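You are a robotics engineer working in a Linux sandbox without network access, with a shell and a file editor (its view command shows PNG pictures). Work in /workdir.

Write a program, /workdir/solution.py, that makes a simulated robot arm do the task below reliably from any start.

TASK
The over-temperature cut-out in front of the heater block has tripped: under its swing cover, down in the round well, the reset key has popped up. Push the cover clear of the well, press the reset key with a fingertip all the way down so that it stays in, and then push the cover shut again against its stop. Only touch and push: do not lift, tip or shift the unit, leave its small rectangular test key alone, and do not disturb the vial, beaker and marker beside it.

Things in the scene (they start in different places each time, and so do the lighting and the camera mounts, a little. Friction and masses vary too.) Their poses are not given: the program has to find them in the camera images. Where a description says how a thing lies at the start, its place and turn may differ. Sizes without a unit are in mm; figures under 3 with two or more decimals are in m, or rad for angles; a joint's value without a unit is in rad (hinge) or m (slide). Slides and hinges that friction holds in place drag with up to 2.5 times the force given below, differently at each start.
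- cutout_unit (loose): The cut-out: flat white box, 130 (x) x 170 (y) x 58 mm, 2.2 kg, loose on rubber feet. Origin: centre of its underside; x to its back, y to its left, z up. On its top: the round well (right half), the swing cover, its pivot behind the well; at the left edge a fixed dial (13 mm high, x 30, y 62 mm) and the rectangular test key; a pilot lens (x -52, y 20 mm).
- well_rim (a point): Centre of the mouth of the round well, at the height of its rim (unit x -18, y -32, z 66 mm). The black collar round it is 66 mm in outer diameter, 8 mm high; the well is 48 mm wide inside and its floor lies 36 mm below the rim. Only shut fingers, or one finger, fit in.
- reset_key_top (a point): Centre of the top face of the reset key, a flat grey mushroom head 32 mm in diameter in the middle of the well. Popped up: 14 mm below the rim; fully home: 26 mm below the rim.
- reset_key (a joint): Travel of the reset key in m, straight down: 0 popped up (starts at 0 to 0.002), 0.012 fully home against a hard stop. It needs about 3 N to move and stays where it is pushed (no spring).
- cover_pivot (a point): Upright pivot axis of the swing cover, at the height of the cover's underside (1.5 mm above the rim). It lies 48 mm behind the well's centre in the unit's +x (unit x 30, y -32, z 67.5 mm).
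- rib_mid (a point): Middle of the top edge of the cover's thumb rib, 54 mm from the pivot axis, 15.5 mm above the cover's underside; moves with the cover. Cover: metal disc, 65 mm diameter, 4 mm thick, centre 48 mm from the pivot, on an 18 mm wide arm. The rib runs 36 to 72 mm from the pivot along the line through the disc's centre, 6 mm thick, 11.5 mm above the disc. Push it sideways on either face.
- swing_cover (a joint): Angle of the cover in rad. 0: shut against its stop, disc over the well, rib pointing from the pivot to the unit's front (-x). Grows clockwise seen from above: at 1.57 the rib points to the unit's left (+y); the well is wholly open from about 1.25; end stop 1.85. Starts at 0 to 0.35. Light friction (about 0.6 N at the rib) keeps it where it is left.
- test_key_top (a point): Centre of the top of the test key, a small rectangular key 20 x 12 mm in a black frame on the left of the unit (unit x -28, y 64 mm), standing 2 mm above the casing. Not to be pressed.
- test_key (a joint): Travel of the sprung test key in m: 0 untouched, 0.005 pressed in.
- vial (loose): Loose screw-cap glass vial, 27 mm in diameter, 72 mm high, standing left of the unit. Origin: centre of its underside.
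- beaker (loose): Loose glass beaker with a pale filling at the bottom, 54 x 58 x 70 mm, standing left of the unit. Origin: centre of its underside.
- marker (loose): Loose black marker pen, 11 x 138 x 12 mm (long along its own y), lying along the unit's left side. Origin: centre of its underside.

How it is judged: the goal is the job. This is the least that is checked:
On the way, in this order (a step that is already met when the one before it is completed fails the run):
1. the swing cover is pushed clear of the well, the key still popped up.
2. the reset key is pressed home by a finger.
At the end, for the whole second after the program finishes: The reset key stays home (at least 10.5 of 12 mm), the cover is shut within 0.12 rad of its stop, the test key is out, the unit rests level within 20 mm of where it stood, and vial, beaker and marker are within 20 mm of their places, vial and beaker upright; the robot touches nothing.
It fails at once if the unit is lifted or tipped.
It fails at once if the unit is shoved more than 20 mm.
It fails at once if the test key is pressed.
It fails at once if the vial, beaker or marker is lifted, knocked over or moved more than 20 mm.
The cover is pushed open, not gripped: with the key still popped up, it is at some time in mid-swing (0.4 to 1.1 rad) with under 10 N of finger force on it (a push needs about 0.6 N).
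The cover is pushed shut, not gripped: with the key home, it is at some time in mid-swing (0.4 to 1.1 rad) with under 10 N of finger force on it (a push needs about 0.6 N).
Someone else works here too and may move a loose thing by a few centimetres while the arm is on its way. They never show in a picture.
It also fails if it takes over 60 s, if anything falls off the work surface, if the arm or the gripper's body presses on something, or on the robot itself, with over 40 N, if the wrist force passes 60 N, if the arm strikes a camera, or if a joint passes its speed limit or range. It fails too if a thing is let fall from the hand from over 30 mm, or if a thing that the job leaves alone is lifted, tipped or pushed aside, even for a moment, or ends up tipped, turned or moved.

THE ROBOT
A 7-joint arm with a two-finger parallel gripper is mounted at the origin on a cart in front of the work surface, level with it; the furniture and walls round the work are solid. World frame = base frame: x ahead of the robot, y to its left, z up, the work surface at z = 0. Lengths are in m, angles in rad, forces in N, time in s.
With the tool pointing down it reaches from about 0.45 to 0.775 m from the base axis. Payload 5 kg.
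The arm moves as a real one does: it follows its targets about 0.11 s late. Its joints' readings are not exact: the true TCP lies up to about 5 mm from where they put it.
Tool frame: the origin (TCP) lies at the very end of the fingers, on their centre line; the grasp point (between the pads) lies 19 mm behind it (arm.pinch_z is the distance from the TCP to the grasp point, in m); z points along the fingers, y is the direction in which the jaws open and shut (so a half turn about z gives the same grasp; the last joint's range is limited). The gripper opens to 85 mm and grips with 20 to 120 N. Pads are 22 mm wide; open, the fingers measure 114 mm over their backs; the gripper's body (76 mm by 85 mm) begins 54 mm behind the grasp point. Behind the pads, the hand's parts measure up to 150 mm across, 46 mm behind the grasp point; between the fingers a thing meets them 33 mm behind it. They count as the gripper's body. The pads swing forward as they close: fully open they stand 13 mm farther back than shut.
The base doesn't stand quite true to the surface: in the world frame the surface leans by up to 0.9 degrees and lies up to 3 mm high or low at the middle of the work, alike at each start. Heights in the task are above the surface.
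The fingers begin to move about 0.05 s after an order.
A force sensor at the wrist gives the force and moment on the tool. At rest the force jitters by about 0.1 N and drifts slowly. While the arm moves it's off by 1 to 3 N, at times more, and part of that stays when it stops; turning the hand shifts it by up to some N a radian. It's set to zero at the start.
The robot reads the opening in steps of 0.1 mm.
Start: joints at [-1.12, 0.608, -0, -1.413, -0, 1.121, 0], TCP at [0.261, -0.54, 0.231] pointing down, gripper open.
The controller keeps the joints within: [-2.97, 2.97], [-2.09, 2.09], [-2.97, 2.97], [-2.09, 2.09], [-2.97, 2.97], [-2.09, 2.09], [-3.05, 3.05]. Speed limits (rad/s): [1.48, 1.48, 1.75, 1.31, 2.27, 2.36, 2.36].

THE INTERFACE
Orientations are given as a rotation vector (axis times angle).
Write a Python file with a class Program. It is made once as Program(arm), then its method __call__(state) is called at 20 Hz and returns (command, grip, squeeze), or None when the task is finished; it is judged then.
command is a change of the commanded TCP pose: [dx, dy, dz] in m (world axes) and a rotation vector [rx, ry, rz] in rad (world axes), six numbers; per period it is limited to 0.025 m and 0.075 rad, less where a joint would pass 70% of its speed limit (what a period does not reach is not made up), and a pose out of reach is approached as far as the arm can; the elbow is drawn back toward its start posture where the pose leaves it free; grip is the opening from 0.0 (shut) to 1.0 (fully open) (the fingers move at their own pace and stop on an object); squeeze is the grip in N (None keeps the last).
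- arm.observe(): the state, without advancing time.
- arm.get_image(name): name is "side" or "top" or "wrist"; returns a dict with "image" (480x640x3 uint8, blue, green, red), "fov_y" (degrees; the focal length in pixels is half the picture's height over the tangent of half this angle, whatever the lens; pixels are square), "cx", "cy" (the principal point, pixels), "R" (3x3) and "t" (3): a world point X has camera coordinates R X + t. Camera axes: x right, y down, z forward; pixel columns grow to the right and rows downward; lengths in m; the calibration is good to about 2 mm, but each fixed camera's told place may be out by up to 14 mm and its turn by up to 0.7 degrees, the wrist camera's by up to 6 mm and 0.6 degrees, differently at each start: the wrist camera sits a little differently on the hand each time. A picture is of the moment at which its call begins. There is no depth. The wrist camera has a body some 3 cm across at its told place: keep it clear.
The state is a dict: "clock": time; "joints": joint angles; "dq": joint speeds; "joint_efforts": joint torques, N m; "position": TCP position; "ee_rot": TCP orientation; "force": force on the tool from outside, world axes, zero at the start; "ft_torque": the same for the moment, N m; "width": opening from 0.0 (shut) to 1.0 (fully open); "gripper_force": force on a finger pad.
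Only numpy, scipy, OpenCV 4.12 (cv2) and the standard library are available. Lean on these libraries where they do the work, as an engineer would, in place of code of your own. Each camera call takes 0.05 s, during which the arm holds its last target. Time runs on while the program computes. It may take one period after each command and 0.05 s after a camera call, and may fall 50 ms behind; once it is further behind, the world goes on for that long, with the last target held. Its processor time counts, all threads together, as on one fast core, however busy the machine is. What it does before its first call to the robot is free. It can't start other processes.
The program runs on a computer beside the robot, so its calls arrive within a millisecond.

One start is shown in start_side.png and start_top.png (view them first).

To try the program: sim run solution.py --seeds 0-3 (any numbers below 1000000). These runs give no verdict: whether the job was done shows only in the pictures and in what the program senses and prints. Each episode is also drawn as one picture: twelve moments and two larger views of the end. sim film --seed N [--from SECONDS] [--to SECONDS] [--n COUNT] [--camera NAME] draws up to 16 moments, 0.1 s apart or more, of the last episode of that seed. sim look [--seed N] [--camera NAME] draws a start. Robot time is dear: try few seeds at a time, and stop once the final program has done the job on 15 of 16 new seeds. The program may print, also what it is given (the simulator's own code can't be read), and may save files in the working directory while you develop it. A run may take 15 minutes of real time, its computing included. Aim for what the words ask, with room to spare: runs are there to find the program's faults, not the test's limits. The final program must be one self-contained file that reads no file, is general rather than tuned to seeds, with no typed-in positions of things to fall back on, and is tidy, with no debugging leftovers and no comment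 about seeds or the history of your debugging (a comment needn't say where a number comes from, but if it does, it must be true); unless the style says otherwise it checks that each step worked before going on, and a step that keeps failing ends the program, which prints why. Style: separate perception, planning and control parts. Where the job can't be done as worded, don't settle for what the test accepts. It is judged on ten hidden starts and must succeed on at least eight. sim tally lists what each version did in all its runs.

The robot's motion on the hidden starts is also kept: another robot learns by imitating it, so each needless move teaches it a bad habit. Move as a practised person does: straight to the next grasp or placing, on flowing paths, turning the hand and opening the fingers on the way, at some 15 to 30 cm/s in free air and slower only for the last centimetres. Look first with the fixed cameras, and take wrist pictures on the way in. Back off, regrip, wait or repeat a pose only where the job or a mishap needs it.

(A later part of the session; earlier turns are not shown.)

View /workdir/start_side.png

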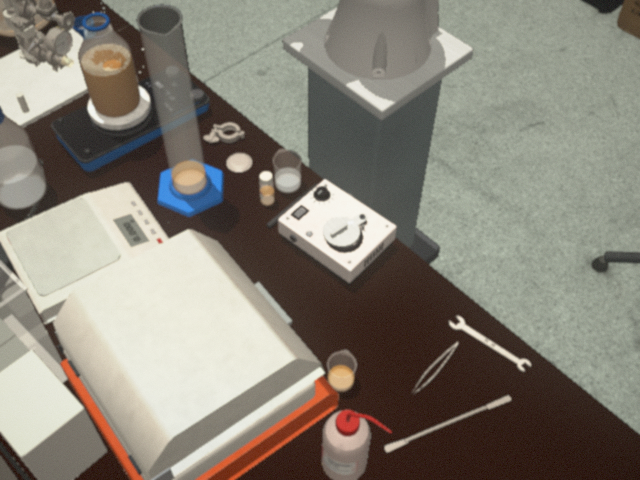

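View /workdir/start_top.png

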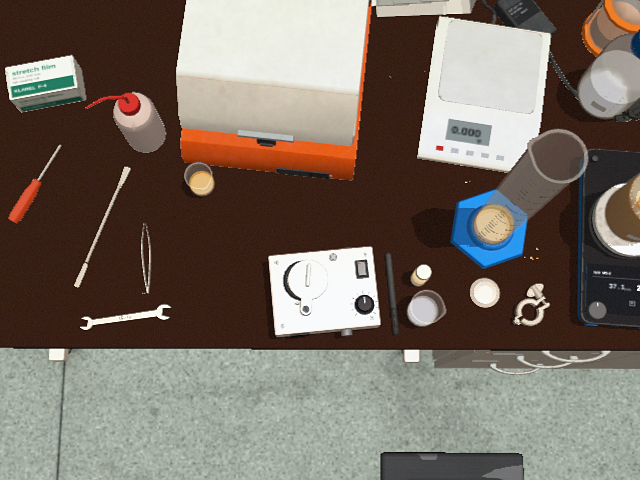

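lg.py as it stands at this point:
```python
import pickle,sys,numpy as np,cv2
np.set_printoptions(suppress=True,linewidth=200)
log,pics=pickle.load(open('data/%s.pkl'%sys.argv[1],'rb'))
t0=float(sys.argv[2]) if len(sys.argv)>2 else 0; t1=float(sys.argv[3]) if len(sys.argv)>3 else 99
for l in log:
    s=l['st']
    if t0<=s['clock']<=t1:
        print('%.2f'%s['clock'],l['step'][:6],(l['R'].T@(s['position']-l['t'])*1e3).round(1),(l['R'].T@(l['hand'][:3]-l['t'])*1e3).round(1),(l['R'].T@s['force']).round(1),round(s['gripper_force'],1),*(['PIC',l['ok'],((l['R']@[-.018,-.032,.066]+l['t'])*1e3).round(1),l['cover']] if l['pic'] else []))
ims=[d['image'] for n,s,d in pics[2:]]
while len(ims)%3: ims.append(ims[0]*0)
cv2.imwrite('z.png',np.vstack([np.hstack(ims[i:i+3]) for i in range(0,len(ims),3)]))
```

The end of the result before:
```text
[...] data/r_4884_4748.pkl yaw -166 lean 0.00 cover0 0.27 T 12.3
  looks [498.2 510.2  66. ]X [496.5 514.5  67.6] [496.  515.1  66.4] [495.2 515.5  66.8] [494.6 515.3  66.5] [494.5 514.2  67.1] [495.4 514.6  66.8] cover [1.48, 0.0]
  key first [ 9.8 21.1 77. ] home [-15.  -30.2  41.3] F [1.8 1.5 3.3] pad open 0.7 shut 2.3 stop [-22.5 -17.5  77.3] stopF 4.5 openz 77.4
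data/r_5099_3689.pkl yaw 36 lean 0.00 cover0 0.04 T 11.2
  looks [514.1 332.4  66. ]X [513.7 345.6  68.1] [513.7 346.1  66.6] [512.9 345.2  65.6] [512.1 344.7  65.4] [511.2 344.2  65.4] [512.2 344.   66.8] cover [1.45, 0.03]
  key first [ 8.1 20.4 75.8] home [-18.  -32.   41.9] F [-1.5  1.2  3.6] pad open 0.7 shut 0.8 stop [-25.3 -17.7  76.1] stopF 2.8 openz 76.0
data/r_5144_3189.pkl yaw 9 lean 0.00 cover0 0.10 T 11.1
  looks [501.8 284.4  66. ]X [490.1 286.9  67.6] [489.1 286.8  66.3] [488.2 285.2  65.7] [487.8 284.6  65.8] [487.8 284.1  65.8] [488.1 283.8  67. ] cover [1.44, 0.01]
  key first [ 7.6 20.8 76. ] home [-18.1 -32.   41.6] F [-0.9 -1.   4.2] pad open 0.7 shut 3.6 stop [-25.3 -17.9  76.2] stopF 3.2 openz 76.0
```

```bash
cd /workdir; python3 - <<'E'
import pickle,numpy as np
np.set_printoptions(suppress=True,linewidth=200,precision=2)
log,pics=pickle.load(open('data/r_4884_4748.pkl','rb'))
lim=np.array([1.48,1.48,1.75,1.31,2.27,2.36,2.36]);c=log[0]['st']['position'].copy()
for l in log[:110]:
    c+=l['cmd'][:3];s=l['st']
    if s['clock']>1.5:print('%.2f'%s['clock'],s['position'],s['dq']/lim,s['joints'][[2,3,6]],'%.1f'%(np.linalg.norm(l['cmd'][:3])*1e3),(l['hand'][:3]-c)*1e3,l['pic'])
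E
python3 lg.py r_5144_3189 8 10 | cut -c1-110
```

```text
1.55 [ 0.34 -0.22  0.29] [ 0.26 -0.19  0.14 -0.18  0.03  0.02 -0.15] [ 0.29 -1.93 -0.52] 14.5 [0. 0. 0.] False
1.60 [ 0.35 -0.2   0.29] [ 0.27 -0.18  0.14 -0.17  0.03  0.02 -0.14] [ 0.3  -1.94 -0.54] 14.5 [0. 0. 0.] False
1.65 [ 0.35 -0.19  0.29] [ 0.28 -0.17  0.14 -0.15  0.03  0.02 -0.14] [ 0.31 -1.96 -0.56] 14.5 [0. 0. 0.] False
1.70 [ 0.35 -0.17  0.29] [ 0.29 -0.16  0.14 -0.14  0.03  0.02 -0.13] [ 0.33 -1.97 -0.57] 14.5 [0. 0. 0.] False
1.75 [ 0.35 -0.16  0.3 ] [ 0.3  -0.15  0.14 -0.12  0.03  0.02 -0.13] [ 0.34 -1.97 -0.59] 14.5 [0. 0. 0.] False
1.80 [ 0.35 -0.14  0.3 ] [ 0.31 -0.13  0.14 -0.11  0.03  0.02 -0.12] [ 0.35 -1.98 -0.6 ] 14.5 [0. 0. 0.] False
1.85 [ 0.36 -0.13  0.3 ] [ 0.32 -0.12  0.14 -0.09  0.02  0.02 -0.11] [ 0.36 -1.99 -0.62] 14.5 [0. 0. 0.] False
1.90 [ 0.36 -0.12  0.3 ] [ 0.31 -0.1   0.15 -0.08  0.02  0.02 -0.11] [ 0.37 -1.99 -0.63] 14.5 [0. 0. 0.] False
1.95 [ 0.36 -0.1   0.3 ] [ 0.28 -0.09  0.18 -0.06  0.02  0.02 -0.1 ] [ 0.39 -2.   -0.64] 14.5 [0. 0. 0.] False
2.00 [ 0.36 -0.09  0.3 ] [ 0.29 -0.07  0.19 -0.04  0.02  0.02 -0.09] [ 0.4  -2.   -0.65] 14.5 [0. 0. 0.] False
2.05 [ 0.36 -0.07  0.3 ] [ 0.3  -0.05  0.18 -0.03  0.01  0.02 -0.09] [ 0.42 -2.   -0.66] 14.5 [0. 0. 0.] False
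2.10 [ 0.36 -0.06  0.3 ] [ 0.31 -0.04  0.18 -0.01  0.01  0.02 -0.08] [ 0.44 -2.   -0.67] 14.5 [0. 0. 0.] False
2.15 [ 0.37 -0.04  0.3 ] [ 0.32 -0.02  0.17  0.01  0.    0.02 -0.07] [ 0.45 -2.   -0.68] 14.5 [0. 0. 0.] False
2.20 [ 0.37 -0.03  0.3 ] [ 0.32 -0.    0.18  0.02 -0.    0.02 -0.07] [ 0.47 -2.   -0.69] 14.5 [0. 0. 0.] False
2.25 [ 0.37 -0.02  0.31] [ 0.35  0.02  0.16  0.04 -0.01  0.01 -0.06] [ 0.48 -2.   -0.7 ] 14.5 [0. 0. 0.] False
2.30 [ 0.37 -0.    0.31] [ 0.37  0.04  0.14  0.06 -0.02  0.01 -0.06] [ 0.5  -2.   -0.71] 14.5 [0. 0. 0.] False
2.35 [0.37 0.01 0.31] [ 0.37  0.06  0.15  0.07 -0.02  0.01 -0.05] [ 0.51 -1.99 -0.71] 14.5 [0. 0. 0.] False
2.40 [0.37 0.03 0.31] [ 0.35  0.08  0.17  0.09 -0.03  0.01 -0.05] [ 0.52 -1.99 -0.72] 14.5 [0. 0. 0.] False
2.45 [0.37 0.04 0.31] [ 0.35  0.1   0.17  0.11 -0.04  0.01 -0.04] [ 0.54 -1.98 -0.72] 14.5 [0. 0. 0.] False
2.50 [0.37 0.06 0.31] [ 0.34  0.12  0.18  0.12 -0.05  0.01 -0.04] [ 0.55 -1.97 -0.73] 14.5 [0. 0. 0.] False
2.55 [0.38 0.07 0.31] [ 0.38  0.14  0.14  0.14 -0.06  0.01 -0.04] [ 0.57 -1.97 -0.73] 14.5 [0. 0. 0.] False
2.60 [0.38 0.09 0.31] [ 0.4   0.15  0.12  0.16 -0.07  0.01 -0.04] [ 0.58 -1.96 -0.74] 14.5 [0. 0. 0.] False
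2.65 [0.38 0.1  0.31] [ 0.4   0.17  0.13  0.18 -0.08  0.01 -0.04] [ 0.59 -1.95 -0.74] 14.5 [0. 0. 0.] False
2.70 [0.38 0.11 0.31] [ 0.37  0.19  0.15  0.19 -0.09  0.01 -0.03] [ 0.6  -1.93 -0.75] 14.5 [0. 0. 0.] False
2.75 [0.38 0.13 0.31] [ 0.4   0.21  0.12  0.21 -0.09  0.02 -0.04] [ 0.61 -1.92 -0.75] 14.5 [0. 0. 0.] False
2.80 [0.38 0.14 0.31] [ 0.41  0.22  0.11  0.23 -0.1   0.02 -0.04] [ 0.62 -1.91 -0.76] 14.5 [0. 0. 0.] False
2.85 [0.38 0.16 0.31] [ 0.39  0.24  0.12  0.24 -0.11  0.02 -0.04] [ 0.63 -1.89 -0.76] 14.5 [0. 0. 0.] False
2.90 [0.38 0.17 0.31] [ 0.39  0.26  0.11  0.26 -0.12  0.03 -0.04] [ 0.64 -1.87 -0.77] 14.5 [0. 0. 0.] False
2.95 [0.38 0.19 0.31] [ 0.41  0.27  0.08  0.28 -0.12  0.03 -0.05] [ 0.65 -1.86 -0.77] 14.5 [0. 0. 0.] False
3.00 [0.38 0.2  0.31] [ 0.42  0.28  0.07  0.29 -0.13  0.04 -0.06] [ 0.66 -1.84 -0.78] 14.5 [0. 0. 0.] False
3.05 [0.38 0.22 0.31] [ 0.44  0.29  0.05  0.31 -0.13  0.04 -0.07] [ 0.66 -1.82 -0.78] 14.5 [0. 0. 0.] False
3.10 [0.38 0.23 0.31] [ 0.45  0.29  0.03  0.33 -0.13  0.04 -0.08] [ 0.67 -1.8  -0.79] 14.5 [0. 0. 0.] False
3.15 [0.38 0.24 0.31] [ 0.45  0.3   0.02  0.35 -0.13  0.05 -0.09] [ 0.67 -1.77 -0.8 ] 14.5 [0. 0. 0.] False
3.20 [0.39 0.26 0.31] [ 0.45  0.31  0.01  0.37 -0.13  0.06 -0.1 ] [ 0.67 -1.75 -0.82] 14.5 [0. 0. 0.] False
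3.25 [0.39 0.27 0.31] [ 0.45  0.31 -0.    0.38 -0.13  0.06 -0.12] [ 0.67 -1.73 -0.83] 14.5 [0. 0. 0.] False
3.30 [0.39 0.29 0.31] [ 0.45  0.32 -0.01  0.4  -0.13  0.06 -0.13] [ 0.67 -1.7  -0.84] 14.5 [0. 0. 0.] False
3.35 [0.39 0.3  0.3 ] [ 0.44  0.33 -0.01  0.42 -0.12  0.07 -0.14] [ 0.67 -1.67 -0.86] 14.5 [0. 0. 0.] False
3.40 [0.39 0.32 0.3 ] [ 0.44  0.33 -0.02  0.44 -0.12  0.08 -0.16] [ 0.67 -1.65 -0.88] 14.5 [0. 0. 0.] False
3.45 [0.39 0.33 0.3 ] [ 0.43  0.34 -0.03  0.46 -0.12  0.08 -0.17] [ 0.66 -1.62 -0.9 ] 14.5 [0. 0. 0.] False
3.50 [0.39 0.35 0.3 ] [ 0.43  0.34 -0.04  0.48 -0.12  0.08 -0.19] [ 0.66 -1.59 -0.92] 14.5 [0. 0. 0.] False
3.55 [0.39 0.36 0.3 ] [ 0.43  0.35 -0.04  0.5  -0.11  0.09 -0.2 ] [ 0.66 -1.55 -0.94] 14.5 [0. 0. 0.] False
3.60 [0.39 0.38 0.3 ] [ 0.42  0.35 -0.05  0.52 -0.11  0.09 -0.22] [ 0.65 -1.52 -0.97] 14.5 [0. 0. 0.] False
3.65 [0.39 0.39 0.3 ] [ 0.41  0.36 -0.05  0.54 -0.11  0.1  -0.23] [ 0.65 -1.49 -0.99] 14.5 [0. 0. 0.] False
3.70 [0.4 0.4 0.3] [ 0.41  0.37 -0.06  0.56 -0.1   0.1  -0.25] [ 0.64 -1.45 -1.02] 14.5 [0. 0. 0.] False
3.75 [0.4  0.42 0.3 ] [ 0.4   0.38 -0.06  0.58 -0.1   0.1  -0.27] [ 0.64 -1.41 -1.05] 14.5 [0. 0. 0.] False
3.80 [0.4  0.43 0.3 ] [ 0.39  0.39 -0.07  0.61 -0.1   0.1  -0.28] [ 0.63 -1.38 -1.09] 15.4 [0. 0. 0.] True
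3.90 [0.4  0.46 0.29] [ 0.21  0.24 -0.03  0.37 -0.07  0.07 -0.17] [ 0.62 -1.31 -1.14] 19.2 [0. 0. 0.] False
3.95 [0.4  0.46 0.29] [ 0.24  0.34  0.01  0.52 -0.11  0.1  -0.22] [ 0.62 -1.28 -1.16] 18.8 [0. 0. 0.] False
4.00 [0.41 0.48 0.29] [ 0.26  0.42  0.03  0.62 -0.14  0.1  -0.28] [ 0.62 -1.24 -1.19] 18.5 [0. 0. 0.] False
4.05 [0.41 0.49 0.28] [ 0.24  0.48  0.03  0.67 -0.15  0.1  -0.35] [ 0.63 -1.2  -1.23] 16.3 [ 0.   -1.23  0.  ] False
4.10 [0.42 0.5  0.28] [ 0.21  0.51  0.    0.68 -0.15  0.08 -0.41] [ 0.63 -1.16 -1.28] 14.9 [ 0.   -3.43  0.  ] False
4.15 [0.43 0.51 0.27] [ 0.2   0.5  -0.06  0.65 -0.11  0.05 -0.45] [ 0.63 -1.11 -1.33] 13.8 [ 0.   -3.87  0.  ] False
4.20 [0.44 0.52 0.26] [ 0.18  0.46 -0.1   0.58 -0.07  0.02 -0.42] [ 0.62 -1.07 -1.38] 13.3 [ 0.   -3.87  0.  ] True
4.30 [0.45 0.53 0.24] [ 0.07  0.21 -0.08  0.25 -0.02 -0.02 -0.18] [ 0.6  -1.02 -1.45] 17.2 [-0.01 -3.87  1.36] False
4.35 [0.45 0.53 0.24] [ 0.07  0.24 -0.12  0.24  0.   -0.06 -0.17] [ 0.59 -1.   -1.47] 14.7 [-0.01 -3.87  1.36] False
4.40 [0.46 0.53 0.23] [ 0.06  0.29 -0.16  0.23  0.01 -0.1  -0.15] [ 0.58 -0.99 -1.49] 13.5 [-0.01 -3.87  1.36] False
4.45 [0.47 0.53 0.21] [ 0.05  0.29 -0.18  0.18  0.02 -0.12 -0.12] [ 0.57 -0.97 -1.51] 10.8 [-0.01 -3.87  1.76] True
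4.55 [0.48 0.53 0.19] [ 0.03  0.14 -0.1   0.07  0.02 -0.07 -0.05] [ 0.54 -0.96 -1.53] 12.9 [-0.01 -3.87  3.31] False
4.60 [0.48 0.53 0.18] [ 0.04  0.15 -0.12  0.04  0.03 -0.1  -0.05] [ 0.53 -0.95 -1.53] 10.5 [-0.01 -3.87  3.31] False
4.65 [0.48 0.53 0.18] [ 0.04  0.17 -0.14  0.02  0.04 -0.13 -0.05] [ 0.52 -0.95 -1.54] 9.7 [-0.01 -3.87  3.31] False
4.70 [0.49 0.53 0.16] [ 0.05  0.17 -0.15  0.    0.05 -0.13 -0.04] [ 0.51 -0.95 -1.54] 7.6 [-0.01 -3.87  3.31] False
4.75 [0.49 0.53 0.15] [ 0.05  0.15 -0.15 -0.01  0.05 -0.13 -0.04] [ 0.49 -0.95 -1.55] 6.5 [-0.01 -3.87  3.31] False
4.80 [0.49 0.53 0.15] [ 0.05  0.13 -0.14 -0.02  0.05 -0.11 -0.03] [ 0.48 -0.95 -1.55] 6.1 [-0.01 -3.87  3.31] True
4.90 [0.49 0.53 0.13] [ 0.03  0.05 -0.07 -0.01  0.03 -0.06 -0.02] [ 0.46 -0.95 -1.56] 7.4 [-0.01 -3.87  3.31] False
4.95 [0.49 0.53 0.13] [ 0.04  0.06 -0.09 -0.02  0.04 -0.07 -0.02] [ 0.45 -0.95 -1.56] 6.8 [-0.01 -3.87  3.31] False
5.00 [0.49 0.53 0.12] [ 0.05  0.08 -0.11 -0.03  0.05 -0.09 -0.02] [ 0.44 -0.96 -1.56] 6.2 [-0.01 -3.87  3.31] False
5.05 [0.49 0.53 0.12] [ 0.05  0.09 -0.12 -0.03  0.05 -0.09 -0.02] [ 0.43 -0.96 -1.57] 4.9 [-0.01 -4.06  3.31] False
5.10 [0.49 0.53 0.11] [ 0.05  0.08 -0.12 -0.03  0.06 -0.09 -0.02] [ 0.42 -0.96 -1.57] 4.1 [-0.01 -4.49  3.31] False
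5.15 [0.49 0.53 0.1 ] [ 0.06  0.07 -0.11 -0.02  0.06 -0.08 -0.02] [ 0.41 -0.96 -1.57] 3.9 [-0.15 -4.82  3.38] False
5.20 [0.49 0.53 0.1 ] [ 0.06  0.07 -0.11 -0.    0.06 -0.06 -0.02] [ 0.4  -0.96 -1.57] 3.6 [-0.34 -5.12  3.38] False
5.25 [0.49 0.53 0.09] [ 0.06  0.06 -0.1   0.01  0.06 -0.06 -0.02] [ 0.39 -0.96 -1.58] 3.3 [-0.53 -5.39  3.38] False
5.30 [0.49 0.53 0.09] [ 0.06  0.06 -0.1   0.01  0.06 -0.05 -0.03] [ 0.39 -0.96 -1.58] 2.7 [-0.88 -5.72  3.38] False
5.35 [0.49 0.54 0.09] [ 0.05  0.06 -0.1   0.02  0.06 -0.04 -0.03] [ 0.38 -0.96 -1.58] 1.8 [-1.22 -6.02  3.38] False
5.40 [0.49 0.54 0.08] [ 0.05  0.05 -0.1   0.03  0.06 -0.04 -0.03] [ 0.37 -0.96 -1.59] 1.0 [-1.6  -6.38  3.46] False
5.45 [0.49 0.54 0.08] [ 0.05  0.04 -0.09  0.03  0.06 -0.03 -0.03] [ 0.36 -0.96 -1.59] 0.6 [-1.97 -6.72  3.52] False
5.50 [0.49 0.54 0.08] [ 0.05  0.03 -0.09  0.04  0.06 -0.01 -0.03] [ 0.35 -0.96 -1.59] 0.5 [-1.97 -6.72  3.52] False
5.55 [0.49 0.54 0.08] [ 0.04  0.01 -0.08  0.03  0.06 -0.01 -0.03] [ 0.35 -0.95 -1.6 ] 1.5 [-1.97 -6.72  3.52] False
5.60 [0.49 0.54 0.08] [ 0.03 -0.01 -0.08 -0.    0.06 -0.01 -0.03] [ 0.34 -0.95 -1.6 ] 2.9 [-1.97 -6.72  3.52] False
5.65 [0.49 0.54 0.08] [ 0.02 -0.03 -0.08 -0.04  0.06 -0.02 -0.03] [ 0.33 -0.95 -1.6 ] 4.0 [-1.97 -6.72  3.52] False
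5.70 [0.49 0.53 0.08] [-0.01 -0.05 -0.08 -0.09  0.06 -0.03 -0.04] [ 0.32 -0.96 -1.61] 4.4 [-1.97 -6.72  3.52] False
5.75 [0.5  0.53 0.08] [-0.03 -0.06 -0.07 -0.12  0.06 -0.04 -0.05] [ 0.32 -0.96 -1.61] 4.5 [-1.97 -6.72  3.52] False
8.00 shut_c [ -8.  -23.4  89.5] [ 8.  -9.1 92. ] [-2.3 -0.2  0.2] 0.0
8.05 shut_c [ -3.  -19.   90.7] [13.6 -4.1 92.4] [-0.9 -0.1 -0.2] 0.0
8.10 shut_c [  2.3 -14.2  91.4] [19.2  0.8 92.8] [-2.3 -0.5 -0.2] 0.0
8.15 shut_c [ 7.8 -9.4 91.9] [24.9  5.8 93.3] [-1.2  0.2 -0.5] 0.0
8.20 shut_c [13.4 -4.4 92.4] [30.5 10.8 93.7] [-0.8 -1.2 -0.9] 0.0
8.25 shut_c [19.   0.5 92.8] [36.  15.7 94.1] [-0.4 -1.   0.8] 0.0
8.30 shut_c [24.6  5.5 93.2] [41.1 20.2 94.1] [-1.6 -0.4  0.2] 0.0
8.35 shut_c [30.2 10.4 93.6] [44.9 23.5 92.9] [-1.3  0.4 -0.6] 0.0
8.40 shut_c [35.6 15.1 93.9] [46.9 25.2 90.1] [-1.5  0.5 -0.6] 0.0
8.45 shut_c [40.3 19.3 93.5] [47.4 25.7 86.1] [-0.8  0.5 -0.9] 0.0
8.50 shut_c [43.8 22.5 92.1] [47.2 25.7 81.9] [-1.1  1.6  1.6] 0.0
8.55 shut_c [45.9 24.4 89.5] [46.  25.6 78.7] [-1.1  0.3  1. ] 0.0
8.60 shut_c [46.7 25.2 86. ] [43.4 25.3 76.8] [-1.4  1.   0.1] 0.0
8.65 shut_c [46.5 25.5 82.4] [39.6 25.1 76.1] [-0.9  0.8 -1.4] 0.0
8.70 shut_c [45.1 25.4 79.4] [35.2 25.1 76.1] [-0.8  0.8 -1.1] 0.0
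8.75 shut_c [42.6 25.2 77.6] [30.7 25.2 76.1] [-1.2  0.1 -0.8] 0.0
8.80 shut_c [39.2 25.1 76.6] [26.2 25.  76.1] [-0.1  0.5  2. ] 1.2
8.85 shut_c [35.3 25.1 76.3] [21.8 24.6 76.1] [ 0.5 -1.5  2.5] 1.5
8.90 shut_c [31.1 25.  76.2] [17.4 23.7 76.1] [ 1.9 -1.9  3. ] 1.8
8.95 shut_c [26.8 24.7 76.2] [13.  22.5 76.1] [ 0.5 -3.2  2.8] 2.0
9.00 shut_c [22.4 24.2 76.2] [ 8.8 21.  76.1] [ 1.4 -3.7  4.3] 2.5
9.05 shut_c [18.1 23.3 76.3] [ 4.8 19.1 76.1] [ 1.6 -4.8  4.3] 2.8
9.10 shut_c [13.9 22.1 76.3] [ 0.9 16.9 76.1] [ 1.8 -5.   5.7] 3.2
9.15 shut_c [ 9.8 20.6 76.4] [-2.9 14.4 76.1] [ 3.  -4.2  7.3] 3.6
9.20 shut_c [ 5.7 18.8 76.4] [-6.5 11.7 76.1] [-1.2  1.1  0.7] 0.7
9.25 shut_c [ 1.5 16.8 76.2] [-9.8  8.8 76.1] [-0.7 -0.4  0.3] 0.6
9.30 shut_c [-2.3 14.4 76.1] [-13.    5.6  76.1] [-0.1  0.7 -0.4] 0.6
9.35 shut_c [-5.9 11.8 76.1] [-15.8   2.3  76.1] [-0.1  0.7 -0.3] 0.7
9.40 shut_c [-9.2  8.9 76.1] [-18.1  -1.   76.1] [-0.1  1.1 -0.2] 0.7
9.45 shut_c [-12.3   5.8  76.1] [-19.9  -3.9  76.1] [-1.   0.4 -0.5] 0.7
9.50 shut_c [-15.1   2.6  76.1] [-21.2  -6.3  76.1] [-1.1  0.1 -0.2] 0.7
9.55 shut_c [-17.4  -0.5  76.1] [-22.1  -8.1  76.1] [-0.3  0.2  0. ] 0.6
9.60 shut_c [-19.3  -3.3  76.1] [-22.8  -9.6  76.1] [-1.4  1.   0. ] 0.6
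9.65 shut_c [-20.7  -5.7  76.1] [-23.3 -10.8  76.1] [-0.9  0.7  0.1] 0.6
9.70 shut_c [-21.7  -7.6  76.1] [-23.6 -11.6  76.1] [-0.6  0.5  0. ] 0.6
9.75 shut_c [-22.4  -9.2  76.1] [-23.9 -12.3  76.1] [-0.8  0.9  0.6] 0.6
9.80 shut_c [-23.  -10.4  76.1] [-24.1 -12.9  76.1] [-0.6  0.4  0.5] 0.6
9.85 shut_c [-23.3 -11.3  76.2] [-24.2 -13.5  76.1] [-0.1  0.5  0.6] 0.5
9.90 shut_c [-23.6 -12.1  76.1] [-24.4 -14.   76.1] [-0.1  0.7  0.6] 0.5
9.95 shut_c [-23.9 -12.7  76.1] [-24.6 -14.4  76.1] [-0.2  0.9  0. ] 0.5
10.00 shut_c [-24.1 -13.3  76.1] [-24.7 -14.9  76.1] [-0.5  1.3 -0.2] 0.5
```

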